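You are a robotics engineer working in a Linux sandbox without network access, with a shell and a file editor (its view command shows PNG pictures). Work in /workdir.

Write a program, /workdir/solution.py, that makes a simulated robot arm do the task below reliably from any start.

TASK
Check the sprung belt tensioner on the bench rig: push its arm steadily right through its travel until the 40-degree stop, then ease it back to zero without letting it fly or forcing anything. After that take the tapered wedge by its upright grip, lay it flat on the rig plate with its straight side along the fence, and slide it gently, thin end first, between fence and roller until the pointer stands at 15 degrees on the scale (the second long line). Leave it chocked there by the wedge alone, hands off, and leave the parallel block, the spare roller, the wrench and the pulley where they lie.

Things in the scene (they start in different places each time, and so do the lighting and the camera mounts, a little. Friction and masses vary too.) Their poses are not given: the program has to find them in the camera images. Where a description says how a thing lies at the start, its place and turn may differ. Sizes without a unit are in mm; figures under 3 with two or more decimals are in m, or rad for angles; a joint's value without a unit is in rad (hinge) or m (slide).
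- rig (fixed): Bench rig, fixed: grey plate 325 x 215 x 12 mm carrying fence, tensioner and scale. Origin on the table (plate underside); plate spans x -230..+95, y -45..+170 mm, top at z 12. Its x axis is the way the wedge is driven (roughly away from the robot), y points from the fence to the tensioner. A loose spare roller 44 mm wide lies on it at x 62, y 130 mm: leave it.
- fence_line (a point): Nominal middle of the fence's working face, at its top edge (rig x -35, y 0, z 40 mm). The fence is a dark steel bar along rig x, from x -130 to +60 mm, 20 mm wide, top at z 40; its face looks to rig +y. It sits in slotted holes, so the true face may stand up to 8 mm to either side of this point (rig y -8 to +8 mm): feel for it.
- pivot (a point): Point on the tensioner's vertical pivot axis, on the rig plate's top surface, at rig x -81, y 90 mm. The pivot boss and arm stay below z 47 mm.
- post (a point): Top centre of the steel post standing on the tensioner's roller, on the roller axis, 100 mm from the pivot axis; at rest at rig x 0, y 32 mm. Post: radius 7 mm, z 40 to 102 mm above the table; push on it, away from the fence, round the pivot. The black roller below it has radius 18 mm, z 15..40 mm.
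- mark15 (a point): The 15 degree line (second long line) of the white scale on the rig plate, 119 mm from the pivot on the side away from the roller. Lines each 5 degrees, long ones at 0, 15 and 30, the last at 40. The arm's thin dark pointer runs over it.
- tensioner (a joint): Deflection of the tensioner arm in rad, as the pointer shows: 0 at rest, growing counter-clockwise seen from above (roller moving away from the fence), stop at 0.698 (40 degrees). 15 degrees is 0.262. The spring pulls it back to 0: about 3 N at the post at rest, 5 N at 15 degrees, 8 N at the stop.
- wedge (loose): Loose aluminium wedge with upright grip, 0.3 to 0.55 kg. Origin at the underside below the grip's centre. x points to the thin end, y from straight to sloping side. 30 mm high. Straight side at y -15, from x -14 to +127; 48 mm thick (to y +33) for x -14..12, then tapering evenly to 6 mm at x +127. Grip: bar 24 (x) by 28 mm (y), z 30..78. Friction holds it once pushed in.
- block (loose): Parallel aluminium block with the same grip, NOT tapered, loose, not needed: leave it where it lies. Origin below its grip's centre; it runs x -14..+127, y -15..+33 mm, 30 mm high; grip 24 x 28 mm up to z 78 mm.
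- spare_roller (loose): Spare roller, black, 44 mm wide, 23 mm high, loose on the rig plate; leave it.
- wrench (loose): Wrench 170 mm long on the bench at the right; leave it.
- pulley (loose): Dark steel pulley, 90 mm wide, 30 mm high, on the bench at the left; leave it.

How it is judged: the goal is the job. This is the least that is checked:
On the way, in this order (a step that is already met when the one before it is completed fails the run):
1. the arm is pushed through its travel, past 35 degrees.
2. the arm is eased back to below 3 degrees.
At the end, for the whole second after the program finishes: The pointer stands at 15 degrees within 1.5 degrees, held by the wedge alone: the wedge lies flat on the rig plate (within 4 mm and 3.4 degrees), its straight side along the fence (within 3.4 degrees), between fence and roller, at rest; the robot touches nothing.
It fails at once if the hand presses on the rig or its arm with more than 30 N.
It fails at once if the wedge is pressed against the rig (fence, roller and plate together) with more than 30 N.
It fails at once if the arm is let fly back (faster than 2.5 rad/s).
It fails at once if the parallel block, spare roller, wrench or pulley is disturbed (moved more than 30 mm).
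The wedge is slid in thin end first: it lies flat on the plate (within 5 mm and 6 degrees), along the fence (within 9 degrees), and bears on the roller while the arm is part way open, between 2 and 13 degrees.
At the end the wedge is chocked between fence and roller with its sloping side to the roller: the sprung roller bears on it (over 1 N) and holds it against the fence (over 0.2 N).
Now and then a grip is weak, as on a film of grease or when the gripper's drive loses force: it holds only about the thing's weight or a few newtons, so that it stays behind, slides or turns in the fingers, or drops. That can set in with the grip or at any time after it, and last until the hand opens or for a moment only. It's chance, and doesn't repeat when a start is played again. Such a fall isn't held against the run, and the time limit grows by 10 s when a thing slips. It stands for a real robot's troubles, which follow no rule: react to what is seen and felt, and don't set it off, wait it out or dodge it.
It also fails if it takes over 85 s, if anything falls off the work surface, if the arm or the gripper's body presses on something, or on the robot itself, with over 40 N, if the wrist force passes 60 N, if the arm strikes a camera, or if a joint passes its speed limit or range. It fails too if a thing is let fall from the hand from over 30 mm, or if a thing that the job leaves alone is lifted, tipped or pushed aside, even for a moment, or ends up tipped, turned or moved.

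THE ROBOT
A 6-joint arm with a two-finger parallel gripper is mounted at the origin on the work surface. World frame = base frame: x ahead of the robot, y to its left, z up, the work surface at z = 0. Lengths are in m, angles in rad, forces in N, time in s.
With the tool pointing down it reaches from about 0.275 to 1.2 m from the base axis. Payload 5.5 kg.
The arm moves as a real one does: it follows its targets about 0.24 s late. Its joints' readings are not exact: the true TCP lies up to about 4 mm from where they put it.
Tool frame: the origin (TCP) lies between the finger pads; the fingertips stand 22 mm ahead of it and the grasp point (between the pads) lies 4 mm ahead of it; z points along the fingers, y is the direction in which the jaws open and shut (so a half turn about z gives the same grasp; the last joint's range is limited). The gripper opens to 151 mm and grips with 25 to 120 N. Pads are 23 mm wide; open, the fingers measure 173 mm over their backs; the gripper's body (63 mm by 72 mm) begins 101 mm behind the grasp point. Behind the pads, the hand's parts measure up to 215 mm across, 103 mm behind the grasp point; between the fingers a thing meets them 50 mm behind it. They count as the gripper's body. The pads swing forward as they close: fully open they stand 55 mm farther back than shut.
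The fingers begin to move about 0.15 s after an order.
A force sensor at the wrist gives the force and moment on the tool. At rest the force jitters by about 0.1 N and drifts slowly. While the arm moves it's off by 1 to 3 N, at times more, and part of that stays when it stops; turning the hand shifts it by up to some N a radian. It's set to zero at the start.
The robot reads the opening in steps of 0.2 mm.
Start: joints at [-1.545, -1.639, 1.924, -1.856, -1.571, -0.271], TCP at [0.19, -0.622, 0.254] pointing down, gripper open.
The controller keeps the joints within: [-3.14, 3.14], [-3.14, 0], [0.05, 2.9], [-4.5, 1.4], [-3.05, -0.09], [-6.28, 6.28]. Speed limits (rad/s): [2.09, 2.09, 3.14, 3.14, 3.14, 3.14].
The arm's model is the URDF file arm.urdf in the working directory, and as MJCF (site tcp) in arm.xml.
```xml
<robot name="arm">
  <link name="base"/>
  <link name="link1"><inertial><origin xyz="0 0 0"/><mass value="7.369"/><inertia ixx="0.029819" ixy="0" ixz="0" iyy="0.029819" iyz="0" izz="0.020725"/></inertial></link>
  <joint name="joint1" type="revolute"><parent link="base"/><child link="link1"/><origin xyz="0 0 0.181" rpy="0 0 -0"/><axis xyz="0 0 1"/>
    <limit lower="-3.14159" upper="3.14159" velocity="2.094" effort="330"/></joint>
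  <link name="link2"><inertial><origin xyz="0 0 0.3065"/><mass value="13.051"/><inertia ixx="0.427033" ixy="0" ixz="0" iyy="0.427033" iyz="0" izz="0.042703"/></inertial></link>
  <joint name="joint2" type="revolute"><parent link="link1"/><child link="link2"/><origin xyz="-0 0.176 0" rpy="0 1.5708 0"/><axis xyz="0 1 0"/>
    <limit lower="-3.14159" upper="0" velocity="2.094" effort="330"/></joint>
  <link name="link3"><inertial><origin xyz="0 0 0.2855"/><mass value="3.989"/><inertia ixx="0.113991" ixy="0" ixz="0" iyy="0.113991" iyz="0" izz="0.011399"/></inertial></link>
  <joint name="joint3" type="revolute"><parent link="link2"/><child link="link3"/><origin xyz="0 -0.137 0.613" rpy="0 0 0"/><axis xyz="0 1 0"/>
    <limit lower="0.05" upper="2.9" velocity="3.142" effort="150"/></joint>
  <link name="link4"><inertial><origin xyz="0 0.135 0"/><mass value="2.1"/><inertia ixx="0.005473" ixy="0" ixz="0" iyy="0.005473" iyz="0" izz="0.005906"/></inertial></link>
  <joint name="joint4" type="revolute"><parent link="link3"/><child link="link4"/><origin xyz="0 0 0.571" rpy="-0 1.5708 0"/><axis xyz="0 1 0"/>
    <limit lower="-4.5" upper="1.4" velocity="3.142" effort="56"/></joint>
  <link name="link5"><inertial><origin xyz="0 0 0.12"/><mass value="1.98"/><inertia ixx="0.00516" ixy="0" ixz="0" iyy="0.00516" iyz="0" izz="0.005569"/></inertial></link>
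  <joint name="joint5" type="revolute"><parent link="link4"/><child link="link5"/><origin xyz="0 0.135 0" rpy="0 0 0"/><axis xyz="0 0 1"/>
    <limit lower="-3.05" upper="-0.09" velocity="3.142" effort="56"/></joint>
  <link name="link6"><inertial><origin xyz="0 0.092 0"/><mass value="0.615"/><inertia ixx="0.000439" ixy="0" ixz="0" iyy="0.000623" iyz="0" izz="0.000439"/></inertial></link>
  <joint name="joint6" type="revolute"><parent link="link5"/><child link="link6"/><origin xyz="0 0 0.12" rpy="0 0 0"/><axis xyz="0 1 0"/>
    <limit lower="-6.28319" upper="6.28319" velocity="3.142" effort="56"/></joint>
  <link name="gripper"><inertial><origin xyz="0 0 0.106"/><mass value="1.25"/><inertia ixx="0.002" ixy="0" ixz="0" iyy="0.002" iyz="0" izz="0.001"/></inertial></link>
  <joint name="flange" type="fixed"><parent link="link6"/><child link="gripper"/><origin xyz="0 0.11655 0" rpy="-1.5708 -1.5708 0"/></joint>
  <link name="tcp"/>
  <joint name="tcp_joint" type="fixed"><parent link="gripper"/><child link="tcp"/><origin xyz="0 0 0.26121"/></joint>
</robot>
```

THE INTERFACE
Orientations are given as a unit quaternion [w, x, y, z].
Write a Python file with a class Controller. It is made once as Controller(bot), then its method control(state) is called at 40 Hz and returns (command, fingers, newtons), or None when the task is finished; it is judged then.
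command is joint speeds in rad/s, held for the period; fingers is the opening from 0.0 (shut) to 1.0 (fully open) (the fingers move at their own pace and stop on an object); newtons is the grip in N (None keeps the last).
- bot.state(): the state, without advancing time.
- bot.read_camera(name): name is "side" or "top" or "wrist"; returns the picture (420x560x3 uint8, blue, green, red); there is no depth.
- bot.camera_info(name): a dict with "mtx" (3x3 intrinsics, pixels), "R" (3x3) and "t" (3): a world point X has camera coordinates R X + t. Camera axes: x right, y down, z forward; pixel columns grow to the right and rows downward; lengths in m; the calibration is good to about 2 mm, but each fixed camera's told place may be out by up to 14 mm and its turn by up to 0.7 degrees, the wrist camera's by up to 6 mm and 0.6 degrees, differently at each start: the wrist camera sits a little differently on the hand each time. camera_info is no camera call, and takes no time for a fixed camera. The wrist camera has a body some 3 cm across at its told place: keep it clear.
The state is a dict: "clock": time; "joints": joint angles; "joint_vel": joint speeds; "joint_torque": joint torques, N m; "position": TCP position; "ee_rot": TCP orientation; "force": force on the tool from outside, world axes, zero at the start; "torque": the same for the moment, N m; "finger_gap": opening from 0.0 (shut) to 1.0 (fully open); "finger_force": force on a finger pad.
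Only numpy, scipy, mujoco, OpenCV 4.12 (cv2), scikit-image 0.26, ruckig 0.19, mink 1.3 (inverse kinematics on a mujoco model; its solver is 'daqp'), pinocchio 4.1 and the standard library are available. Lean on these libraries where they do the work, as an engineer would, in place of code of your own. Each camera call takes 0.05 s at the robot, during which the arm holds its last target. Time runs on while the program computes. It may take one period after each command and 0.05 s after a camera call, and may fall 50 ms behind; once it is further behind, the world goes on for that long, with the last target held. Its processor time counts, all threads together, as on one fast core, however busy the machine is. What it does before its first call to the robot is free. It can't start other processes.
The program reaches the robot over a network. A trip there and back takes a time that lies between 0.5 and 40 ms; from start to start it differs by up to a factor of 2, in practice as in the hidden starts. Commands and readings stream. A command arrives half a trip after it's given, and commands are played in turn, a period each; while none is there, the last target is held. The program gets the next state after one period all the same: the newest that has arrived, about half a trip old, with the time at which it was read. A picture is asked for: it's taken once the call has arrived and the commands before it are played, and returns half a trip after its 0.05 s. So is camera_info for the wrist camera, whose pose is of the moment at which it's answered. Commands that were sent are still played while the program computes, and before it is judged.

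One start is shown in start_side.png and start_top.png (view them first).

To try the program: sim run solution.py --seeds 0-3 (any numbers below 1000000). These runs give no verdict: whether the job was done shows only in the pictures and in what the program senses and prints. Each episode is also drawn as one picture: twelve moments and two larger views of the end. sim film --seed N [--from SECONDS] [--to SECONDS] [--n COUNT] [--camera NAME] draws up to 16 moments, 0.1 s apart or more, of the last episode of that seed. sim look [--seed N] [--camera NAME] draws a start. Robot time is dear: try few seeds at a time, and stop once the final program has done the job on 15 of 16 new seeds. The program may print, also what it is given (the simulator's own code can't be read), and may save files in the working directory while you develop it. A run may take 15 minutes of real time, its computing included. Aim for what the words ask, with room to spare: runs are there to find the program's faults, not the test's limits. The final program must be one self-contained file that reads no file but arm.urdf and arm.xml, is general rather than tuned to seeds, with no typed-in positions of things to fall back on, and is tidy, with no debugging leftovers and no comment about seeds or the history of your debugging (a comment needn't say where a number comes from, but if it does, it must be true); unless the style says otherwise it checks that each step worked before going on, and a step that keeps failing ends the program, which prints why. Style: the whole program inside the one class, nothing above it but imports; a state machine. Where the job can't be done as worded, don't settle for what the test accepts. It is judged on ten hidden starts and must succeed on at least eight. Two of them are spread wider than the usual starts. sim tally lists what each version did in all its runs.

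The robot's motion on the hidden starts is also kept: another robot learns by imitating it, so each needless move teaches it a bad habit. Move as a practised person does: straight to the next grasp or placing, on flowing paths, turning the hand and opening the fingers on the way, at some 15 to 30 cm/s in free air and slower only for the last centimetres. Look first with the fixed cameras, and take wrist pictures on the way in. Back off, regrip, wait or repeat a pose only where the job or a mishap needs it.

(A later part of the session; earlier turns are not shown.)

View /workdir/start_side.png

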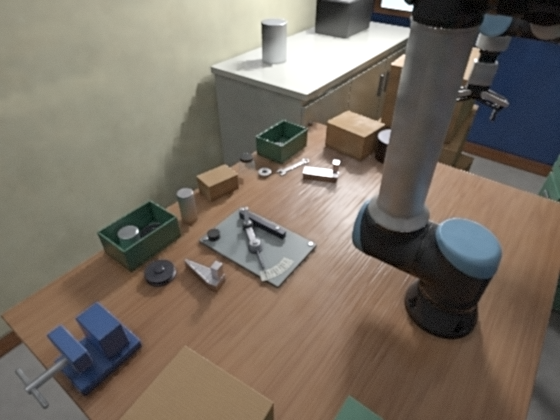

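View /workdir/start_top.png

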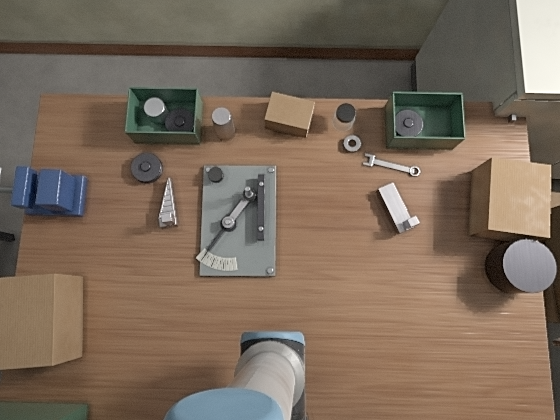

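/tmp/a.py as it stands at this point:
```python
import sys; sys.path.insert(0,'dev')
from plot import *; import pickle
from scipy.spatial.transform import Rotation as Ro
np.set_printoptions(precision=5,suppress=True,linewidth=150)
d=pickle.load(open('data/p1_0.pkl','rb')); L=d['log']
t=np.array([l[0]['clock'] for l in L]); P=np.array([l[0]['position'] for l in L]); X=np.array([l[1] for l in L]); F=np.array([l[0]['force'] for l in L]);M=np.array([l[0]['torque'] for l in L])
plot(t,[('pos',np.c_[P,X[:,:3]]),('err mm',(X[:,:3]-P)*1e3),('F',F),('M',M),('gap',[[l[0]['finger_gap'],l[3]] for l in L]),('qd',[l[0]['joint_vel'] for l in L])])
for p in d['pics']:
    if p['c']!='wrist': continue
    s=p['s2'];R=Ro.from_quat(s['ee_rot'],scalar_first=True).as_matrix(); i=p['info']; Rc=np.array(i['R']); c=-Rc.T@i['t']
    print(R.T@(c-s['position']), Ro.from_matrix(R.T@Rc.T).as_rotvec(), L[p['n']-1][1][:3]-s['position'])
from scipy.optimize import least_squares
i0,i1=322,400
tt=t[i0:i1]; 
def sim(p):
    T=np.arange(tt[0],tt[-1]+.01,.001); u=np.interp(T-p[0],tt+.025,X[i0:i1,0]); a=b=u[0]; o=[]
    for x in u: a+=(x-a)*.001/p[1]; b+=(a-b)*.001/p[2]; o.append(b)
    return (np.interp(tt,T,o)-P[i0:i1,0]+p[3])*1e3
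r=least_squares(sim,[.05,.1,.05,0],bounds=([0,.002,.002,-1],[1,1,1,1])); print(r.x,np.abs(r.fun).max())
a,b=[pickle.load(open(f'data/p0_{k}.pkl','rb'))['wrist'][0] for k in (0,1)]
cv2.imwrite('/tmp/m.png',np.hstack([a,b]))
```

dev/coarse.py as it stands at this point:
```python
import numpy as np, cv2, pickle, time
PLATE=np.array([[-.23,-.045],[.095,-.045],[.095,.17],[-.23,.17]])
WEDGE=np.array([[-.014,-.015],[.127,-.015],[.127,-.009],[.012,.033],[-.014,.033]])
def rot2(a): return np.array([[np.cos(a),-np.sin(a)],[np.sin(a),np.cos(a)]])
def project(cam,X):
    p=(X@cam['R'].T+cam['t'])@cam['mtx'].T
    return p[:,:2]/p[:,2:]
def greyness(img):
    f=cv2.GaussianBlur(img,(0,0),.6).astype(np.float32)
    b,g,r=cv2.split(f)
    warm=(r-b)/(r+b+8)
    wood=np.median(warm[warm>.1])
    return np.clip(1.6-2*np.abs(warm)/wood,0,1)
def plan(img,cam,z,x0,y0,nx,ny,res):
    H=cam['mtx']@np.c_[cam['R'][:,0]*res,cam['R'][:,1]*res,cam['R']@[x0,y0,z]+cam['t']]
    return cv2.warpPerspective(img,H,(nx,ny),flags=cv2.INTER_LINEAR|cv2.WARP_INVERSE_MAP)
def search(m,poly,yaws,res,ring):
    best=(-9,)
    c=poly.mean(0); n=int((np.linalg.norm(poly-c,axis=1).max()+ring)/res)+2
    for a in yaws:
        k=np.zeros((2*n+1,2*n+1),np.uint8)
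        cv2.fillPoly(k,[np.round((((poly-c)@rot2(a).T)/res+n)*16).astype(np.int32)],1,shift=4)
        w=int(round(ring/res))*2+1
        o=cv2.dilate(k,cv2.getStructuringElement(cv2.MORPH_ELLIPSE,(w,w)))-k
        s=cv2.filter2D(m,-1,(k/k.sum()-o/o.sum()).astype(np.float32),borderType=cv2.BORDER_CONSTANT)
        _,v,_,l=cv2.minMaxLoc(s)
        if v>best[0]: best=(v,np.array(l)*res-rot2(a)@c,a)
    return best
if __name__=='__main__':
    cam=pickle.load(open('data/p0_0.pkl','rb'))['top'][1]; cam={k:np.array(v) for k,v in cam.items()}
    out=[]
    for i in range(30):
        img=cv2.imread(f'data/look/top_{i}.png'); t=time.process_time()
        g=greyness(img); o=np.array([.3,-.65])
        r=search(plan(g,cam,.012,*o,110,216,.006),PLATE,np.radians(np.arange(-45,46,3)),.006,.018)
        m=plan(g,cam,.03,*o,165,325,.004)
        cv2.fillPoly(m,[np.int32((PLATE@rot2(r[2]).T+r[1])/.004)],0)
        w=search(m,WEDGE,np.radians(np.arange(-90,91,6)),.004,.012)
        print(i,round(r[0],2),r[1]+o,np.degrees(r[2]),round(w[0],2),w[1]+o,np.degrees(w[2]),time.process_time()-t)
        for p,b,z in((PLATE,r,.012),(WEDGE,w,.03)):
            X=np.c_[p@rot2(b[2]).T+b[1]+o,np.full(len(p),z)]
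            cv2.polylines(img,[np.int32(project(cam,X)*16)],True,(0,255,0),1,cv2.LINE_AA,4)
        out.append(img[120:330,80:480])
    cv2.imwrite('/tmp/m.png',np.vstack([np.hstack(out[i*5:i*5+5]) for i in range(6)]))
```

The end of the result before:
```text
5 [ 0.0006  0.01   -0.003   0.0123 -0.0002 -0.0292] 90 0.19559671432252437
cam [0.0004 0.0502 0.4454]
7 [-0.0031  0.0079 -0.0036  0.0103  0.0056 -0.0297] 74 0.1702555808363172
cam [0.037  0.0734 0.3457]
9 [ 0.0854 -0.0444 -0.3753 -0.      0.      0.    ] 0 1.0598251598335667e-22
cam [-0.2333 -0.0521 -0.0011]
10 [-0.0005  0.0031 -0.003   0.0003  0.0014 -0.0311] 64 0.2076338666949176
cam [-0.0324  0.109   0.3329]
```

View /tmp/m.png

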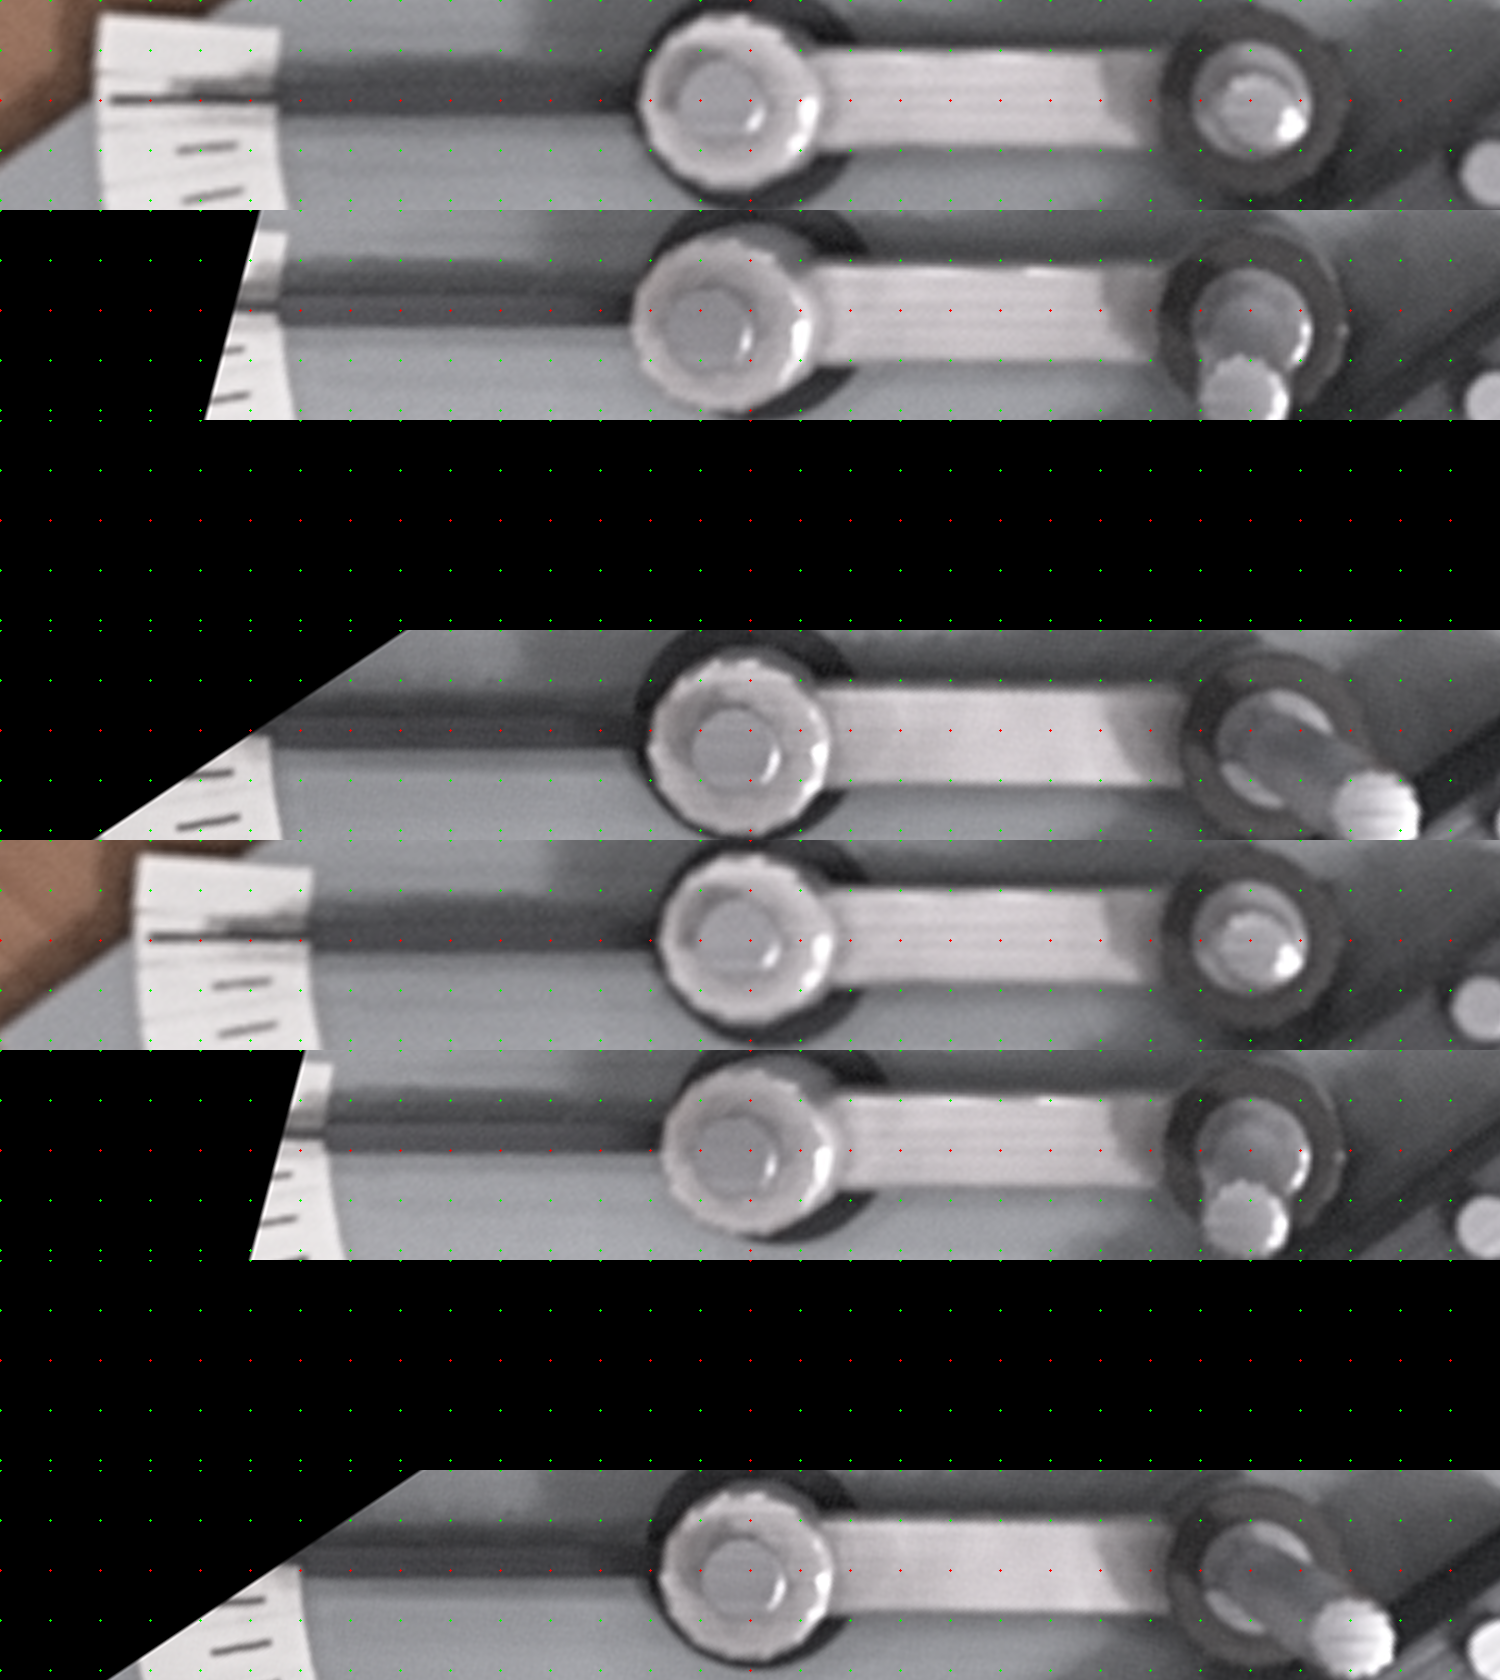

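```bash
cd /workdir; cat > solution.py <<'E'
from collections import deque
from types import SimpleNamespace

import cv2
import mink
import mujoco
import numpy as np
import ruckig
from scipy.interpolate import CubicHermiteSpline
from scipy.spatial.transform import Rotation


class Controller:
    """Checks a sprung belt tensioner, then chocks it at 15 degrees with a wedge.

    A state machine. Each state is a generator method that yields once per control period and
    returns the next state:

        survey > approach_post > push_arm > ease_back > approach_wedge > grip > carry
               > lay_down > feel_fence > slide > release > done

    After a slip, put_down and find_wedge lead back to approach_wedge.

    The hand always points down, so a pose is (x, y, z, yaw). The top camera places things roughly.
    Wrist pictures then refine one Gaussian estimate of the scene and of the camera's mount, by
    fitting model edges. Units are m, rad, N and s.
    """

    DT = 0.025
    LEAD = 0.1                      # targets run this far ahead, to cancel part of the arm's lag
    SETTLE = 0.25                   # time the arm needs to catch up after a stroke
    JOINT_SPEED = 1.7
    TRIES = 4                       # how often any one kind of mishap is tolerated

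    # Rig, in its own frame.
    PLATE = np.array([[-0.230, -0.045], [0.095, -0.045], [0.095, 0.170], [-0.230, 0.170]])
    PLATE_TOP = 0.012
    PIVOT = np.array([-0.0814, 0.090])
    ARM_LENGTH = 0.100
    ARM_REST = np.radians(-35.5)
    ARM_STOP = np.radians(40)
    ARM_GOAL = np.radians(15)
    ROLLER_RADIUS = 0.018
    LAY_X = -0.158                  # where the wedge is laid down, its tip short of the roller
    LAY_GAP = 0.005                 # and how far from the fence

    # Wedge, in its own frame.
    WEDGE = np.array([[-0.014, -0.015], [0.127, -0.015], [0.127, -0.009], [0.012, 0.033], [-0.014, 0.033]])
    WEDGE_TOP = 0.030
    GRIP_WIDTH = 0.024

    # Hand.
    FULL_OPENING = 0.151
    GRIP_FORCE = 80
    PUSH_OFFSET = 0.0185            # from the post's axis to the TCP: post radius and half a pad
    PUSH_Z = 0.098
    GRIP_Z = 0.060                  # TCP above the wedge's underside
    CARRY_Z = 0.062                 # wedge's underside while it crosses the fence and the arm
    TRAVEL_Z = 0.170

    # Layout of the estimate. A six-vector is a shift followed by a rotation vector.
    MOUNT = slice(0, 6)             # error of the wrist camera's mount
    RIG = slice(6, 12)
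    FENCE = 12                      # offset of the fence's face
    ANGLE = 13                      # deflection of the tensioner
    PIECE = slice(14, 20)           # the wedge, in the world or, while held, in the hand
    SWAY = slice(20, 26)            # error of the hand's pose in one picture
    SIZE = 26

    def __init__(self, bot):
        cv2.setNumThreads(1)
        self.bot = bot
        model = mujoco.MjModel.from_xml_path("arm.xml")
        self.arm = mink.Configuration(model)
        self.task = mink.FrameTask("tcp", "site", position_cost=1.0, orientation_cost=1.0)
        speeds = {model.joint(i).name: self.JOINT_SPEED for i in range(model.njnt)}
        self.limits = [mink.ConfigurationLimit(model), mink.VelocityLimit(model, speeds)]
        self.edges = self.model_edges()
        self.x = np.zeros(self.SIZE)
        self.cov = np.eye(self.SIZE)
        self.held = False
        self.strokes = []
        self.opening = 0.0
        self.forces = deque(maxlen=8)
        self.tare = np.zeros(3)
        self.mishaps = {}

        self.now = bot.state()
        self.arm.update(np.array(self.now["joints"]))
        self.pose = self.pose_of(self.hand(self.now))
        self.last_pose = self.pose.copy()
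        self.state = self.survey
        self.running = self.state()

    def control(self, state):
        self.now = state
        self.forces.append(np.array(state["force"]))
        while True:
            try:
                next(self.running)
                return self.drive(), self.opening / self.FULL_OPENING, self.GRIP_FORCE
            except StopIteration as finished:
                self.state = finished.value
                if self.state is None:
                    return None
                self.running = self.state()

    # ------------------------------------------------------------------ states

    def survey(self):
        """Place the rig and the wedge roughly with the top camera."""
        view = self.fixed_view("top")
        self.mount = np.linalg.inv(self.hand(self.now)) @ self.camera_frame(self.bot.camera_info("wrist"))
        self.believe(self.MOUNT, np.zeros(6), [0.004] * 3 + [0.007] * 3)
        self.believe(self.FENCE, 0.0, 0.006)
        self.believe(self.ANGLE, 0.0, 0.002)
        score, rig = self.search(view, self.PLATE, self.PLATE_TOP, (0.6, 0.0), (0.25, 0.4), 0.0, 0.8, 0.006)
        if score < 0.4:
            return self.retry("the top camera doesn't show the rig", self.survey)
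        self.believe(self.RIG, [*rig[:2], 0, 0, 0, rig[2]], [0.02, 0.02, 0.003, 0.003, 0.003, 0.05])
        self.rough_rig = self.x[self.RIG].copy()
        score, wedge = self.search(view, self.WEDGE, self.WEDGE_TOP, (0.55, 0.0), (0.3, 0.6), 0.0, 1.6, 0.004)
        if score < 0.4:
            return self.retry("the top camera doesn't show the wedge", self.survey)
        self.expect_wedge(wedge, 0.0)
        yield
        return self.approach_post

    def approach_post(self):
        """Bring the shut fingers down behind the post, measuring the rig on the way."""
        def behind_post(z):
            return np.r_[self.push_pose(np.radians(-7))[:2], z, self.push_pose(np.radians(-7))[3]]

        self.opening = 0.0
        self.go(behind_post(max(0.22, self.pose[2] - 0.03)))
        yield from self.until_left(0.75)
        self.fit(self.wrist_view(), ["fingertips"], (24, 8, 3))
        yield from self.until_left(0.35)
        self.fit(self.wrist_view(), ["plate"], (45, 20, 6, 3))
        self.go(behind_post(0.15), speed=0.15)
        yield from self.until_left(0.3)
        seen = self.fit(self.wrist_view(), ["plate", "fence", "arm", "fingertips"], (14, 6, 3))
        if min(seen["plate"], seen["arm"], seen["fingertips"]) < 0.4:
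            yield from self.finish_strokes()
            return self.retry("the wrist camera doesn't show the rig clearly", self.approach_post)
        self.x[self.PIECE][:2] += self.x[self.RIG][:2] - self.rough_rig[:2]
        self.rough_rig = self.x[self.RIG].copy()
        self.go(behind_post(self.goal()[2]), speed=0.1)
        self.go(behind_post(self.PUSH_Z), speed=0.1)
        self.take_tare()
        while self.time_left() > 0:
            if self.force()[2] > 10:
                self.halt()
                return self.retry("the fingers came down on something", self.approach_post)
            yield
        return self.push_arm

    def push_arm(self):
        """Push the post round the pivot until the stop is felt."""
        self.take_tare()
        self.swing = np.radians(-7)
        rate, spring = 0.0, 0.0
        while self.swing < self.ARM_STOP + np.radians(5):
            yaw = self.pose[3]
            push = -self.force(2)[:2] @ [np.cos(yaw), np.sin(yaw)]
            if self.swing < self.ARM_STOP - np.radians(3):
                spring += 0.15 * (push - spring)
            elif push > spring + 3.5:
                self.stop_felt = True
                return self.ease_back
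            if push > 18:
                break
            to_go = self.ARM_STOP - np.radians(2) - self.swing
            rate = min(rate + 1.2 * self.DT, 0.35, 0.05 + 3.0 * max(to_go, 0))
            self.swing_by(rate * self.DT)
            yield
        self.stop_felt = False
        return self.ease_back

    def ease_back(self):
        """Let the spring return the arm against the fingers, then lift them clear."""
        rate = 0.05
        while self.swing > np.radians(-5):
            rate = min(rate + 1.0 * self.DT, 0.35, 0.15 + 1.5 * max(self.swing, 0))
            self.swing_by(-rate * self.DT)
            yield
        self.go(np.r_[self.pose[:2], self.TRAVEL_Z, self.pose[3]], speed=0.2)
        yield from self.until_left(0.25)
        if not self.stop_felt:
            return self.retry("the tensioner's stop wasn't felt at 40 degrees", self.approach_post)
        if not abs(self.read_angle(self.wrist_view(), 0.0)) < np.radians(2):
            yield from self.finish_strokes()
            return self.retry("the tensioner didn't come back to zero", self.approach_post)
        return self.approach_wedge

    def approach_wedge(self):
        """Come down round the wedge's grip, measuring the wedge on the way."""
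        def over_grip(z):
            return np.r_[self.grip_pose()[:2], z, self.grip_pose()[3]]

        self.go(over_grip(self.TRAVEL_Z))
        self.opening = 0.058
        yield from self.until_left(0.3)
        view = self.wrist_view()
        x, y, z, _, _, yaw = self.x[self.PIECE]
        score, wedge = self.search(view, self.WEDGE, z + self.WEDGE_TOP, (x, y), (0.05, 0.05), yaw, 0.25, 0.003)
        if score < 0.3:
            return self.retry("the wedge isn't where it was seen", self.find_wedge)
        self.expect_wedge(wedge, z)
        self.fit(view, ["wedge"], (8, 4, 3))
        self.go(over_grip(self.grip_pose()[2] + 0.06), speed=0.15)
        yield from self.until_left(0.2)
        if self.fit(self.wrist_view(), ["wedge", "grip"], (6, 3, 3))["wedge"] < 0.4:
            return self.retry("the wrist camera doesn't show the wedge clearly", self.find_wedge)
        self.go(self.grip_pose(), speed=0.12)
        self.take_tare()
        while self.time_left() > 0:
            if self.force()[2] > 10:
                self.halt()
                return self.retry("the fingers came down on something", self.find_wedge)
            yield
        return self.grip

    def grip(self):
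        """Close the fingers on the grip, their jaws along the wedge."""
        self.opening = 0.0
        gaps = deque(maxlen=4)
        for tick in range(50):
            yield
            gaps.append(self.gap())
            if tick == 6:
                self.take_tare()
            if tick > 12 and np.ptp(gaps) < 0.0005 and self.now["finger_force"] > 0:
                break
        if abs(self.gap() - self.GRIP_WIDTH) > 0.003:
            return self.retry("the fingers didn't close on the wedge's grip", self.find_wedge)
        self.picked_at = self.pose.copy()
        in_hand = np.linalg.inv(self.level_frame(self.hand(self.now))) @ self.frame(self.x[self.PIECE])
        self.seat = np.array([0, in_hand[1, 3], in_hand[2, 3], 0, 0, 0])
        self.believe(self.PIECE, self.seat, [0.0005, 0.001, 0.001, 0.01, 0.005, 0.003])
        self.held = True
        return self.carry

    def carry(self):
        """Lift the wedge and bring it over its place beside the fence, passing behind the post."""
        z = self.CARRY_Z + self.GRIP_Z
        self.go(np.r_[self.pose[:2], z, self.pose[3]], speed=0.15)
        yield from self.until_left(0.15)
        if self.slipped():
            return self.retry("the wedge slipped in the fingers", self.put_down)
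        place = self.lane_pose(self.LAY_X, self.LAY_GAP, z)
        side = (self.rig_axes().T @ (self.pose - place)[:3])[1]
        self.go(place + np.r_[self.rig_axes()[:, 1] * np.clip(side, -0.09, 0.09), 0], speed=0.25)
        for lead, target in ((0.45, place), (0.15, None)):
            while self.time_left() > lead:
                if self.dropped():
                    return self.retry("the wedge fell from the fingers", self.find_wedge)
                yield
            if target is not None:
                self.go(target, speed=0.2)
        if self.slipped(with_rig=True):
            return self.retry("the wedge slipped in the fingers", self.put_down)
        return self.lay_down

    def lay_down(self):
        """Lower the wedge beside the fence until the plate is felt."""
        rest_z = self.x[self.RIG][2] + self.PLATE_TOP - self.x[self.PIECE][2]
        self.go(self.lane_pose(self.LAY_X, self.LAY_GAP, self.goal()[2]), speed=0.1)
        yield from self.until_left(0.1)
        self.go(np.r_[self.goal()[:2], rest_z + 0.005, self.goal()[3]], speed=0.1)
        while self.time_left() > 0:
            yield
        for _ in range(10):
            self.creep(0, 0, -0.004)
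            yield
        self.take_tare()
        while self.force(2)[2] < 3:
            if self.dropped():
                return self.retry("the wedge fell from the fingers", self.find_wedge)
            if self.pose[2] < rest_z - 0.008:
                return self.retry("the plate wasn't felt", self.put_down)
            self.creep(0, 0, -0.004)
            yield
        return self.feel_fence

    def feel_fence(self):
        """Move the wedge sideways on the plate until the fence is felt."""
        start = self.pose.copy()
        while self.rig_force()[1] < 5:
            if np.linalg.norm((self.pose - start)[:2]) > 0.02:
                return self.retry("the fence wasn't felt", self.put_down)
            self.creep(0, -0.004, self.comply()[1])
            yield
        return self.slide

    def slide(self):
        """Slide the wedge along the fence, leaning on it lightly, until the pointer shows the goal."""
        speed = 0.0
        end = self.wedge_travel(self.ARM_GOAL)
        for look_at in (0.02, 0.0003):
            while abs(end - self.lane_x(self.pose)) > look_at:
                to_go = end - self.lane_x(self.pose)
                if np.linalg.norm(self.rig_force()) > 20:
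                    return self.retry("the wedge jammed", self.put_down)
                speed = min(speed + 0.1 * self.DT, 0.035, np.sqrt(0.06 * abs(to_go)), abs(to_go) / self.DT)
                self.creep(np.sign(to_go) * speed, *self.comply())
                yield
            view = self.wrist_view()
            here = self.lane_x(view.hand[:3, 3])
            angle = self.read_angle(view, self.angle_at(here))
            if not np.isnan(angle):
                end = here + self.wedge_travel(self.ARM_GOAL) - self.wedge_travel(angle)
        return self.release

    def release(self):
        """Let go, lift the hand away and check that the wedge alone holds the pointer at the goal."""
        yield from self.let_go()
        self.go(np.r_[self.pose[:2], 0.15, self.pose[3]], speed=0.15)
        yield from self.finish_strokes()
        angle = self.read_angle(self.wrist_view(), self.ARM_GOAL)
        if not abs(angle - self.ARM_GOAL) < np.radians(0.9):
            return self.retry("the pointer doesn't stand at 15 degrees", None)
        print(f"Done: the wedge holds the pointer at {np.degrees(angle):.1f} degrees.")
        return None

    def put_down(self):
        yield

    def find_wedge(self):
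        yield

    def retry(self, reason, state):
        """Go on to the state that mends a mishap, or end the program if the mishap keeps coming back."""
        self.mishaps[reason] = self.mishaps.get(reason, 0) + 1
        if self.mishaps[reason] > self.TRIES:
            print(f"Giving up: {reason}.")
            return None
        print(f"At {self.now['clock']:.1f} s {reason}; trying again.")
        return state

    # ------------------------------------------------------------------ steps shared by states

    def let_go(self):
        """Open the fingers clear of the grip."""
        wedge = self.level_frame(self.hand(self.now)) @ self.frame(self.x[self.PIECE])
        self.held = False
        self.expect_wedge([*wedge[:2, 3], self.pose[3] - np.pi / 2], wedge[2, 3])
        self.opening = 0.046
        for _ in range(40):
            if self.gap() > self.opening - 0.008:
                break
            yield

    def dropped(self):
        return self.gap() < self.GRIP_WIDTH - 0.005

    def slipped(self, with_rig=False):
        """Look whether the wedge has left the seat it had in the fingers."""
        view = self.wrist_view()
        before = self.x.copy(), self.cov.copy()
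        self.believe(self.PIECE, self.x[self.PIECE], [0.001, 0.003, 0.008, 0.05, 0.05, 0.02])
        seen = self.fit(view, ["wedge", "grip"], (12, 5, 3))
        moved = self.x[self.PIECE] - self.seat
        self.moved = moved, seen
        if self.dropped() or seen["wedge"] < 0.4 or np.abs(moved[:3]).max() > 0.005 or np.abs(moved[3:]).max() > 0.05:
            return True
        self.x, self.cov = before
        self.fit(view, ["wedge", "grip"] + ["plate", "fence"] * with_rig, (6, 3))
        return False

    def read_angle(self, view, expected):
        """The tensioner's deflection in a wrist picture, or nan if it can't be made out."""
        self.believe(self.ANGLE, expected, 0.05)
        seen = self.fit(view, ["plate", "arm"], (10, 5, 3))
        return self.x[self.ANGLE] if seen["arm"] > 0.4 else np.nan

    # ------------------------------------------------------------------ geometry of the job

    def rig_axes(self):
        return Rotation.from_euler("z", self.x[self.RIG][5]).as_matrix()

    def rig_pose(self, xy, z, yaw):
        """World pose of the hand over a point of the rig."""
        point = self.x[self.RIG][:3] + self.rig_axes() @ [*xy, 0]
        return np.array([*point[:2], z, self.x[self.RIG][5] + yaw])

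    def roller(self, angle):
        heading = self.ARM_REST + angle
        return self.PIVOT + self.ARM_LENGTH * np.array([np.cos(heading), np.sin(heading)])

    def push_pose(self, angle):
        """Hand pose at which the side of the shut fingers holds the arm at an angle."""
        yaw = self.ARM_REST + angle + np.pi / 2
        behind = self.PUSH_OFFSET * np.array([np.cos(yaw), np.sin(yaw)])
        return self.rig_pose(self.roller(angle) - behind, self.PUSH_Z, yaw)

    def grip_pose(self):
        wedge = self.frame(self.x[self.PIECE])
        point = wedge @ [0, 0, self.GRIP_Z, 1]
        return np.r_[point[:3], np.arctan2(wedge[1, 0], wedge[0, 0]) + np.pi / 2]

    def lane_pose(self, x, gap, z):
        """Hand pose that holds the wedge parallel to the fence, a gap away from it."""
        y = self.x[self.FENCE] + gap - self.WEDGE[0, 1] - self.x[self.PIECE][1]
        return self.rig_pose((x, y), z, np.pi / 2 - self.x[self.PIECE][5])

    def lane_x(self, point):
        return (point[:3] - self.x[self.RIG][:3]) @ self.rig_axes()[:, 0]

    def wedge_travel(self, angle):
        """Rig x of the wedge when, lying against the fence, it holds the arm at an angle."""
        tip, heel = self.WEDGE[2], self.WEDGE[3]
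        normal = np.array([heel[1] - tip[1], tip[0] - heel[0]]) / np.linalg.norm(heel - tip)
        on_slope = heel + [0, self.x[self.FENCE] - self.WEDGE[0, 1]]
        return ((self.roller(angle) - on_slope) @ normal - self.ROLLER_RADIUS) / normal[0]

    def angle_at(self, x):
        angles = np.linspace(0, np.radians(25), 11)
        return np.interp(x, [self.wedge_travel(angle) for angle in angles], angles)

    # ------------------------------------------------------------------ motion

    def go(self, target, speed=0.28):
        """Add a straight, smooth stroke ending at a pose. Strokes that overlap in time blend."""
        delta = target - self.goal()
        length = max(np.linalg.norm(delta[:3]), 0.2 * abs(delta[3]), 1e-6)
        request, profile = ruckig.InputParameter(1), ruckig.Trajectory(1)
        request.target_position = [length]
        request.max_velocity, request.max_acceleration, request.max_jerk = [speed], [0.7], [4.0]
        ruckig.Ruckig(1).calculate(request, profile)
        self.strokes.append(SimpleNamespace(way=delta / length, length=length, profile=profile, time=0.0, done=0.0))

    def goal(self):
        return self.pose + sum(s.way * (s.length - s.done) for s in self.strokes)

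    def time_left(self):
        return max((s.profile.duration - s.time for s in self.strokes), default=0.0)

    def until_left(self, seconds):
        while self.time_left() > seconds:
            yield

    def finish_strokes(self):
        yield from self.until_left(0)
        for _ in range(round(self.SETTLE / self.DT)):
            yield

    def halt(self):
        """Drop all strokes and hold the hand where it is now."""
        self.strokes = []
        self.pose[:3] = self.last_pose[:3] = self.now["position"]

    def swing_by(self, step):
        self.pose += self.push_pose(self.swing + step) - self.push_pose(self.swing)
        self.swing += step

    def creep(self, *velocity):
        """Move for one period at a velocity given in the rig's axes."""
        self.pose[:3] += self.rig_axes() @ velocity * self.DT

    def comply(self):
        """Sideways and upward speeds that keep the wedge leaning lightly on fence and plate."""
        return np.clip(0.00015 * (self.rig_force()[1:] - [2.5, 3.0]), -0.004, 0.004)

    def drive(self):
        """Advance the strokes by one period and give the joint speeds that follow the pose."""
        for stroke in self.strokes:
            stroke.time = min(stroke.time + self.DT, stroke.profile.duration)
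            done = stroke.profile.at_time(stroke.time)[0][0]
            self.pose += stroke.way * (done - stroke.done)
            stroke.done = done
        self.strokes = [s for s in self.strokes if s.time < s.profile.duration]
        ahead = self.pose + (self.pose - self.last_pose) * self.LEAD / self.DT
        self.last_pose = self.pose.copy()
        turn = mink.SO3.from_z_radians(ahead[3]) @ mink.SO3.from_x_radians(np.pi)
        self.task.set_target(mink.SE3.from_rotation_and_translation(turn, ahead[:3]))
        speeds = mink.solve_ik(self.arm, [self.task], self.DT, "daqp", damping=1e-8, limits=self.limits)
        self.arm.integrate_inplace(speeds, self.DT)
        return speeds

    # ------------------------------------------------------------------ touch

    def take_tare(self):
        self.tare = np.mean(self.forces, axis=0)

    def force(self, samples=3):
        return np.mean(list(self.forces)[-samples:], axis=0) - self.tare

    def rig_force(self):
        return self.rig_axes().T @ self.force(2)

    def gap(self):
        return self.now["finger_gap"] * self.FULL_OPENING

    # ------------------------------------------------------------------ frames

    @staticmethod
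    def transform(rotation, shift):
        matrix = np.eye(4)
        matrix[:3, :3], matrix[:3, 3] = rotation, shift
        return matrix

    def frame(self, six):
        return self.transform(cv2.Rodrigues(np.array(six[3:], float))[0], six[:3])

    def hand(self, state):
        return self.transform(Rotation.from_quat(state["ee_rot"], scalar_first=True).as_matrix(), state["position"])

    def level_frame(self, hand):
        """The hand's frame with its axes renamed as a held wedge's: x along the jaws, z up."""
        return hand @ self.transform([[0, 1, 0], [1, 0, 0], [0, 0, -1]], 0)

    def camera_frame(self, info):
        return np.linalg.inv(self.transform(info["R"], info["t"]))

    @staticmethod
    def pose_of(hand):
        return np.r_[hand[:3, 3], np.arctan2(hand[1, 0], hand[0, 0])]

    # ------------------------------------------------------------------ sight

    @staticmethod
    def channels(picture):
        """Log brightness, greyness (the wood is orange, the parts are grey) and their sum."""
        blue, green, red = cv2.split(cv2.GaussianBlur(picture.astype(np.float32), (0, 0), 0.8))
        light = np.log(green + 12)
        grey = -4 * np.abs(red - blue) / (red + blue + 16)
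        return {"light": light, "grey": grey, "metal": light + grey}

    def fixed_view(self, name):
        picture, info = self.bot.read_camera(name), self.bot.camera_info(name)
        self.lenses = {"wrist": np.array(self.bot.camera_info("wrist")["mtx"])}
        return SimpleNamespace(channels=self.channels(picture), lens=np.array(info["mtx"]),
                               camera=self.camera_frame(info))

    def wrist_view(self):
        """A wrist picture with the hand's pose at the moment it was taken."""
        before = self.bot.state()
        picture = self.bot.read_camera("wrist")
        after = self.bot.state()
        joints = CubicHermiteSpline([before["clock"], after["clock"]], [before["joints"], after["joints"]],
                                    [before["joint_vel"], after["joint_vel"]])(after["clock"] - 0.05)
        hand = mink.Configuration(self.arm.model, joints).get_transform_frame_to_world("tcp", "site").as_matrix()
        velocity = np.subtract(after["position"], before["position"]) / (after["clock"] - before["clock"])
        return SimpleNamespace(channels=self.channels(picture), lens=self.lenses["wrist"], hand=hand,
                               velocity=velocity, gap=after["finger_gap"] * self.FULL_OPENING,
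                               camera=hand @ self.mount @ self.frame(self.x[self.MOUNT]))

    def believe(self, part, value, deviation):
        """Replace a part of the estimate by a fresh guess."""
        index = np.atleast_1d(np.arange(self.SIZE)[part])
        self.x[index] = value
        self.cov[index, :] = self.cov[:, index] = 0
        self.cov[index, index] = np.square(deviation)

    def expect_wedge(self, place, z):
        self.believe(self.PIECE, [*place[:2], z, 0, 0, place[2]], [0.01, 0.01, 0.002, 0.005, 0.005, 0.1])

    @staticmethod
    def along(start, end, spacing):
        """Evenly spaced points on a segment, and its direction at each."""
        start, end = np.array(start, float), np.array(end, float)
        length = np.linalg.norm(end - start)
        count = max(round(length / spacing), 1)
        return start + np.outer((np.arange(count) + 0.5) / count, end - start), np.tile((end - start) / length, (count, 1))

    def search(self, view, outline, z, centre, reach, yaw, yaw_reach, cell):
        """Best score (0 to 1) and (x, y, yaw) of a grey outline lying level at height z, near a place."""
        size = np.linalg.norm(outline, axis=1).max()
        margin = int(size / cell) + 2
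        nx, ny = (2 * np.array(reach) / cell).astype(int) + 1
        corner = np.array(centre) - reach
        to_camera = np.linalg.inv(view.camera)[:3]
        origin = to_camera @ [*(corner - margin * cell), z, 1]
        warp = view.lens @ np.c_[to_camera[:, :2] * cell, origin]
        channel = view.channels["grey" if outline is self.PLATE else "metal"]
        plan = cv2.warpPerspective(channel, warp, (nx + 2 * margin, ny + 2 * margin),
                                   flags=cv2.INTER_LINEAR | cv2.WARP_INVERSE_MAP, borderMode=cv2.BORDER_REPLICATE)
        plan = cv2.GaussianBlur(plan, (0, 0), 0.8)
        slope_y, slope_x = np.gradient(plan)
        strength = np.hypot(slope_x, slope_y) + 0.04
        slope_x, slope_y = slope_x / strength, slope_y / strength
        sides = [self.along(a, b, size / 10) for a, b in zip(outline, np.roll(outline, -1, axis=0))]
        count = sum(len(points) for points, _ in sides)
        best = -1.0, None
        for angle in yaw + np.linspace(-yaw_reach, yaw_reach, int(yaw_reach * size / cell) * 2 + 1)[::1]:
            turn = np.array([[np.cos(angle), -np.sin(angle)], [np.sin(angle), np.cos(angle)]])
            score = np.zeros((ny, nx), np.float32)
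            for points, directions in sides:
                dx, dy = (turn @ directions[0]).tolist()
                inward = slope_y * dx - slope_x * dy
                inward *= np.abs(inward)
                for column, row in np.rint(points @ turn.T / cell).astype(int) + margin:
                    score += inward[row:row + ny, column:column + nx]
            _, top, _, where = cv2.minMaxLoc(score)
            if top / count > best[0]:
                best = top / count, np.r_[corner + np.array(where) * cell, angle]
        return best

    def model_edges(self):
        """Sample points of the edges that the wrist camera can see, for each part in its own frame.

        An edge runs with the part on its left, seen from above. Its sign says whether the part is
        brighter (+1) or darker (-1) than its surround in the given channel, or either (0).
        """
        def line(start, end, z, sign, spacing):
            return (*self.along([*start, z], [*end, z], spacing), sign)

        def loop(corners, z, sign, spacing):
            return [line(a, b, z, sign, spacing) for a, b in zip(corners, np.roll(corners, -1, axis=0))]

        def ring(radius, z, sign):
            turns = np.linspace(0, 2 * np.pi, 12, endpoint=False)
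            corners = np.c_[self.ARM_LENGTH + radius * np.cos(turns), radius * np.sin(turns)]
            return loop(corners, z, sign, 0.1)

        tip = [[0.0115, 0.0105, 0.002], [0.0115, 0.0103, 0.019], [0.0115, -0.0103, 0.019], [0.0115, -0.0105, 0.002]]
        parts = {
            "plate": ("grey", loop(self.PLATE, self.PLATE_TOP, 1, 0.012)),
            "fence": ("light", [line((-0.125, -0.020), (0.055, -0.020), 0.040, -1, 0.008),
                                line((0.055, 0), (-0.125, 0), self.PLATE_TOP, -1, 0.008)]),
            "arm": ("light", [line((-0.092, -0.003), (-0.030, -0.003), 0.019, -1, 0.005),
                              line((-0.030, 0.003), (-0.092, 0.003), 0.019, -1, 0.005),
                              line((0.028, -0.0095), (0.072, -0.0095), 0.027, 0, 0.004),
                              line((0.072, 0.0095), (0.028, 0.0095), 0.027, 0, 0.004),
                              *ring(0.007, 0.102, 0)]),
            "wedge": ("metal", loop(self.WEDGE, self.WEDGE_TOP, 1, 0.005)),
            "grip": ("metal", loop(np.array([[-1, -1], [1, -1], [1, 1], [-1, 1]]) * [0.012, 0.014], 0.078, 1, 0.005)),
            "fingertips": ("light", [(*self.along(a, b, 0.002), -1) for a, b in zip(tip, tip[1:])]),
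        }
        return {name: SimpleNamespace(channel=channel,
                                      points=np.vstack([points for points, _, _ in lines]),
                                      directions=np.vstack([directions for _, directions, _ in lines]),
                                      signs=np.concatenate([np.full(len(points), sign) for points, _, sign in lines]))
                for name, (channel, lines) in parts.items()}

    def to_camera(self, view, x, part):
        """Transform from a part's frame to the wrist camera's, for an estimate x."""
        if part == "fingertips":
            in_hand = np.eye(4)
        elif part in ("wedge", "grip") and self.held:
            in_hand = self.level_frame(np.eye(4)) @ self.frame(x[self.PIECE])
        else:
            world = self.frame(x[self.PIECE if part in ("wedge", "grip") else self.RIG])
            if part == "fence":
                world = world @ self.frame([0, x[self.FENCE], 0, 0, 0, 0])
            if part == "arm":
                world = world @ self.frame([*self.PIVOT, 0, 0, 0, self.ARM_REST + x[self.ANGLE]])
            in_hand = np.linalg.solve(view.hand @ self.frame(x[self.SWAY]), world)
        return np.linalg.solve(self.mount @ self.frame(x[self.MOUNT]), in_hand)

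    def project(self, view, x, part, points):
        matrix = view.lens @ self.to_camera(view, x, part)[:3]
        image = points @ matrix[:, :3].T + matrix[:, 3]
        return image[:, :2] / image[:, 2:]

    def hidden(self, view, part, pixels):
        """Which of a part's pixels lie outside the picture or behind the hand or the held wedge."""
        height, width = view.channels["light"].shape
        cover = np.ones((height, width), np.uint8)
        cover[4:-4, 4:-4] = 0
        if part != "fingertips":
            half = view.gap / 2
            finger = np.array([[0.012, half - 0.005, 0.023], [0.012, half + 0.016, 0.023], [0.014, half + 0.018, -0.010],
                               [0.014, half + 0.046, -0.010], [0.014, half / 2 + 0.05, -0.120], [0.014, 0, -0.120],
                               [-0.012, half - 0.005, -0.010]])
            shapes = [self.project(view, self.x, "fingertips", finger * [1, side, 1]) for side in (1, -1)]
            if self.held and part not in ("wedge", "grip"):
                body = np.vstack([np.c_[self.WEDGE, np.full(5, z)] for z in (0, self.WEDGE_TOP)])
                shapes.append(cv2.convexHull(self.project(view, self.x, "wedge", body).astype(np.float32)))
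                cv2.polylines(cover, [shapes[-1].astype(np.int32)], True, 1, 8)
            for shape in shapes:
                cv2.fillPoly(cover, [shape.astype(np.int32)], 1)
        columns, rows = np.clip(pixels, 0, [width - 1, height - 1]).astype(int).T
        return cover[rows, columns] > 0

    def match(self, view, part, gate):
        """Look for a part's edges within a gate (pixels) of where the estimate puts them.

        Returns the points found, their normals and misfits in the picture, and how many were looked for.
        """
        edge = self.edges[part]
        pixels = self.project(view, self.x, part, edge.points)
        tangents = self.project(view, self.x, part, edge.points + 1e-4 * edge.directions) - pixels
        tangents /= np.linalg.norm(tangents, axis=1, keepdims=True)
        normals = tangents[:, ::-1] * [-1, 1]
        steps = np.arange(-gate - 1, gate + 1.1, 0.5)
        profiles = 0
        for aside in (-1.5, 0, 1.5):
            grid = ((pixels + aside * tangents)[:, None] + steps[:, None] * normals[:, None]).astype(np.float32)
            profiles += cv2.remap(view.channels[edge.channel], grid, None, cv2.INTER_LINEAR,
                                  borderMode=cv2.BORDER_REPLICATE) / 3
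        drop, steps = profiles[:, :-4] - profiles[:, 4:], steps[2:-2]
        contrast = np.where(edge.signs[:, None] == 0, np.abs(drop), drop * edge.signs[:, None])
        peak = np.argmax(contrast * np.exp(-0.5 * (steps / gate) ** 2), axis=1)
        window = np.clip(peak[:, None] + np.arange(-2, 3), 0, len(steps) - 1)
        near = np.take_along_axis(contrast, window, axis=1)
        weights = np.maximum(near - 0.6 * near.max(axis=1, keepdims=True), 0) + 1e-9
        misfits = (weights * steps[window]).sum(axis=1) / weights.sum(axis=1)
        visible = ~self.hidden(view, part, pixels)
        found = visible & (near[:, 2] > 0.06) & (np.abs(misfits) < gate - 0.5)
        found &= ~self.hidden(view, part, pixels + misfits[:, None] * normals)
        return edge.points[found], normals[found], misfits[found], visible.sum()

    def fit(self, view, parts, gates):
        """Update the estimate from one wrist picture: a robust iterated Kalman step on edge positions.

        Returns for each part the share of its visible edges that agree with the result.
        """
        self.believe(self.SWAY, np.zeros(6), [0.0005 + 0.006 * np.linalg.norm(view.velocity)] * 3 + [0.0015] * 3)
        prior, information = self.x.copy(), np.linalg.inv(self.cov)
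        for gate in gates:
            matches = [self.match(view, part, gate) for part in parts]
            slopes = np.vstack([self.slopes(view, part, *found[:2]) for part, found in zip(parts, matches)])
            misfits = np.concatenate([found[2] for found in matches])
            step = np.zeros(self.SIZE)
            for scale in np.geomspace(gate, max(gate / 6, 0.7), 6):
                weights = 1 / (1 + ((misfits - slopes @ step) / scale) ** 2) ** 2 / 1.5 ** 2
                posterior = information + slopes.T @ (weights[:, None] * slopes)
                step = np.linalg.solve(posterior, slopes.T @ (weights * misfits) + information @ (prior - self.x))
            self.x += step
        self.cov = np.linalg.inv(posterior)
        agree = np.split(np.abs(misfits - slopes @ step) < 1.5, np.cumsum([len(found[2]) for found in matches]))
        return {part: good.sum() / max(found[3], 10) for part, good, found in zip(parts, agree, matches)}

    def slopes(self, view, part, points, normals):
        """How far each edge point moves along its normal per unit of each estimated value."""
        base = self.project(view, self.x, part, points)
        moved = [self.project(view, self.x + nudge, part, points) for nudge in 1e-6 * np.eye(self.SIZE)]
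        return np.einsum("kpi,pi->pk", np.array(moved) - base, normals) / 1e-6
E
cat > dev/offline1.py <<'E'
import sys; sys.path[:0]=['.','dev']
import pickle,time,cv2,numpy as np
from solution import Controller as C
from types import SimpleNamespace as NS
np.set_printoptions(precision=4,suppress=True,linewidth=170)
p0=pickle.load(open('data/p0_1.pkl','rb'))
class Bot:
    def state(s): return p0['st']
    def read_camera(s,n): return s.im
    def camera_info(s,n): return p0[n][1]
b=Bot(); c=C(b); out=[]
for i in range(30):
    b.im=cv2.imread(f'data/look/top_{i}.png'); v=c.fixed_view('top'); t=time.process_time()
    r=c.search(v,c.PLATE,.012,(.6,0),(.25,.4),0,.8,.006); t1=time.process_time()
    w=c.search(v,c.WEDGE,.03,(.55,0),(.3,.6),0,1.6,.004); t2=time.process_time()
    s=np.sign(w[1][1]-r[1][1]); o=c.search(v,c.WEDGE,.03,(.55,w[1][1]-s*.6),(.3,.5),0,1.6,.004)
    print(i,r,w,round(o[0],2),round(t1-t,2),round(t2-t1,2))
E
python3 dev/offline1.py
```

```text
0 (0.7698487231605932, array([ 0.578 , -0.07  , -0.2737])) (0.806917531149728, array([ 0.474,  0.396, -0.251])) 0.54 0.07 0.12
1 (0.7387916163394326, array([0.638 , 0.074 , 0.2526])) (0.7393832887922015, array([ 0.546 , -0.416 , -0.2196])) 0.54 0.05 0.12
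2 (0.7671511800665605, array([ 0.596 , -0.022 , -0.2316])) (0.7953203065054757, array([ 0.598 ,  0.32  , -0.1569])) 0.55 0.05 0.12
3 (0.7319116090473375, array([ 0.656, -0.136, -0.   ])) (0.7669874600001744, array([ 0.55  ,  0.412 , -0.2196])) 0.56 0.06 0.14
4 (0.7384264092696341, array([ 0.638 , -0.034 , -0.3158])) (0.6664626938956124, array([ 0.514 , -0.364 , -0.0941])) 0.54 0.06 0.14
5 (0.7372200614527652, array([ 0.626 , -0.076 , -0.1053])) (0.7752313613891602, array([ 0.582 ,  0.272 , -0.4078])) 0.53 0.06 0.15
6 (0.7513199856406764, array([ 0.602 , -0.052 , -0.0842])) (0.7909532274518695, array([0.502 , 0.288 , 0.3451])) 0.57 0.06 0.14
7 (0.7384732898912931, array([ 0.626 ,  0.074 , -0.2737])) (0.7279646737234933, array([ 0.39  , -0.46  , -0.5333])) 0.54 0.06 0.15
8 (0.7417411804199219, array([ 0.692 , -0.088 ,  0.1053])) (0.8097823687962123, array([ 0.466 ,  0.264 , -0.5333])) 0.52 0.06 0.15
9 (0.744047717044228, array([ 0.662 , -0.076 ,  0.1684])) (0.808295454297747, array([ 0.578 ,  0.284 , -0.5961])) 0.52 0.06 0.15
10 (0.7410193995425576, array([ 0.704 , -0.16  , -0.2105])) (0.7258986064365932, array([ 0.482 , -0.288 , -0.2824])) 0.54 0.06 0.15
11 (0.7585400531166478, array([ 0.524 ,  0.026 , -0.2316])) (0.7738658360072544, array([ 0.506 , -0.468 ,  0.0941])) 0.57 0.04 0.11
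12 (0.7697678114238539, array([ 0.692 , -0.01  , -0.1684])) (0.7790134974888393, array([ 0.454 , -0.24  ,  0.2196])) 0.56 0.08 0.18
13 (0.7215921000430459, array([ 0.698 ,  0.002 , -0.1263])) (0.7529852730887276, array([ 0.458 , -0.324 ,  0.4706])) 0.54 0.07 0.18
14 (0.7317231328863847, array([ 0.668 , -0.064 ,  0.1474])) (0.7127462114606585, array([ 0.558 , -0.376 , -0.3451])) 0.51 0.04 0.12
15 (0.7170860892847964, array([ 0.608 , -0.01  , -0.2737])) (0.7227772985185895, array([ 0.642 , -0.304 ,  0.5647])) 0.53 0.08 0.21
16 (0.7602827674464175, array([ 0.584 , -0.028 , -0.1895])) (0.753392083304269, array([ 0.346 , -0.36  ,  0.0627])) 0.54 0.08 0.16
17 (0.7038145065307617, array([ 0.614 , -0.178 , -0.1053])) (0.7118666512625558, array([ 0.538 , -0.316 ,  0.3451])) 0.53 0.06 0.18
18 (0.7384629500539679, array([ 0.608 ,  0.05  , -0.2316])) (0.7187538828168597, array([ 0.546 , -0.368 ,  0.2196])) 0.53 0.08 0.19
19 (0.7406397869712428, array([ 0.638 ,  0.02  , -0.2316])) (0.760230268750872, array([ 0.494 , -0.224 ,  0.0314])) 0.54 0.08 0.21
20 (0.7401930658440841, array([ 0.644,  0.008, -0.   ])) (0.7769034249441964, array([ 0.578 ,  0.384 , -0.2196])) 0.5 0.07 0.2
21 (0.7278655704699064, array([ 0.626 , -0.154 , -0.0211])) (0.7125859941755023, array([ 0.506 , -0.268 ,  0.1882])) 0.53 0.04 0.11
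22 (0.7235823179546156, array([ 0.674 , -0.088 ,  0.0211])) (0.7445761816842216, array([ 0.45  , -0.292 , -0.3137])) 0.53 0.04 0.12
23 (0.7353937751368472, array([ 0.722 , -0.1   , -0.2316])) (0.7000820977347237, array([ 0.642, -0.256, -0.251])) 0.54 0.04 0.11
24 (0.7468944348787007, array([ 0.626 , -0.124 , -0.0211])) (0.816215991973877, array([0.57  , 0.284 , 0.1569])) 0.53 0.04 0.11
25 (0.7148085142436781, array([ 0.686 , -0.22  , -0.0632])) (0.7597099712916783, array([0.534 , 0.388 , 0.4392])) 0.53 0.04 0.14
26 (0.7345125298751028, array([ 0.656 , -0.046 ,  0.0842])) (0.7081523622785296, array([ 0.47  , -0.34  , -0.3137])) 0.54 0.07 0.16
27 (0.7483461279618112, array([ 0.632 , -0.124 , -0.1263])) (0.6933495657784599, array([ 0.59  , -0.316 , -0.4706])) 0.53 0.07 0.14
28 (0.766998993723016, array([ 0.62  ,  0.08  , -0.2737])) (0.7554449353899274, array([ 0.506 , -0.42  ,  0.4706])) 0.55 0.05 0.12
29 (0.7629518508911133, array([ 0.62  , -0.04  , -0.1053])) (0.7551247732979911, array([ 0.446 , -0.356 ,  0.4392])) 0.58 0.04 0.11
```

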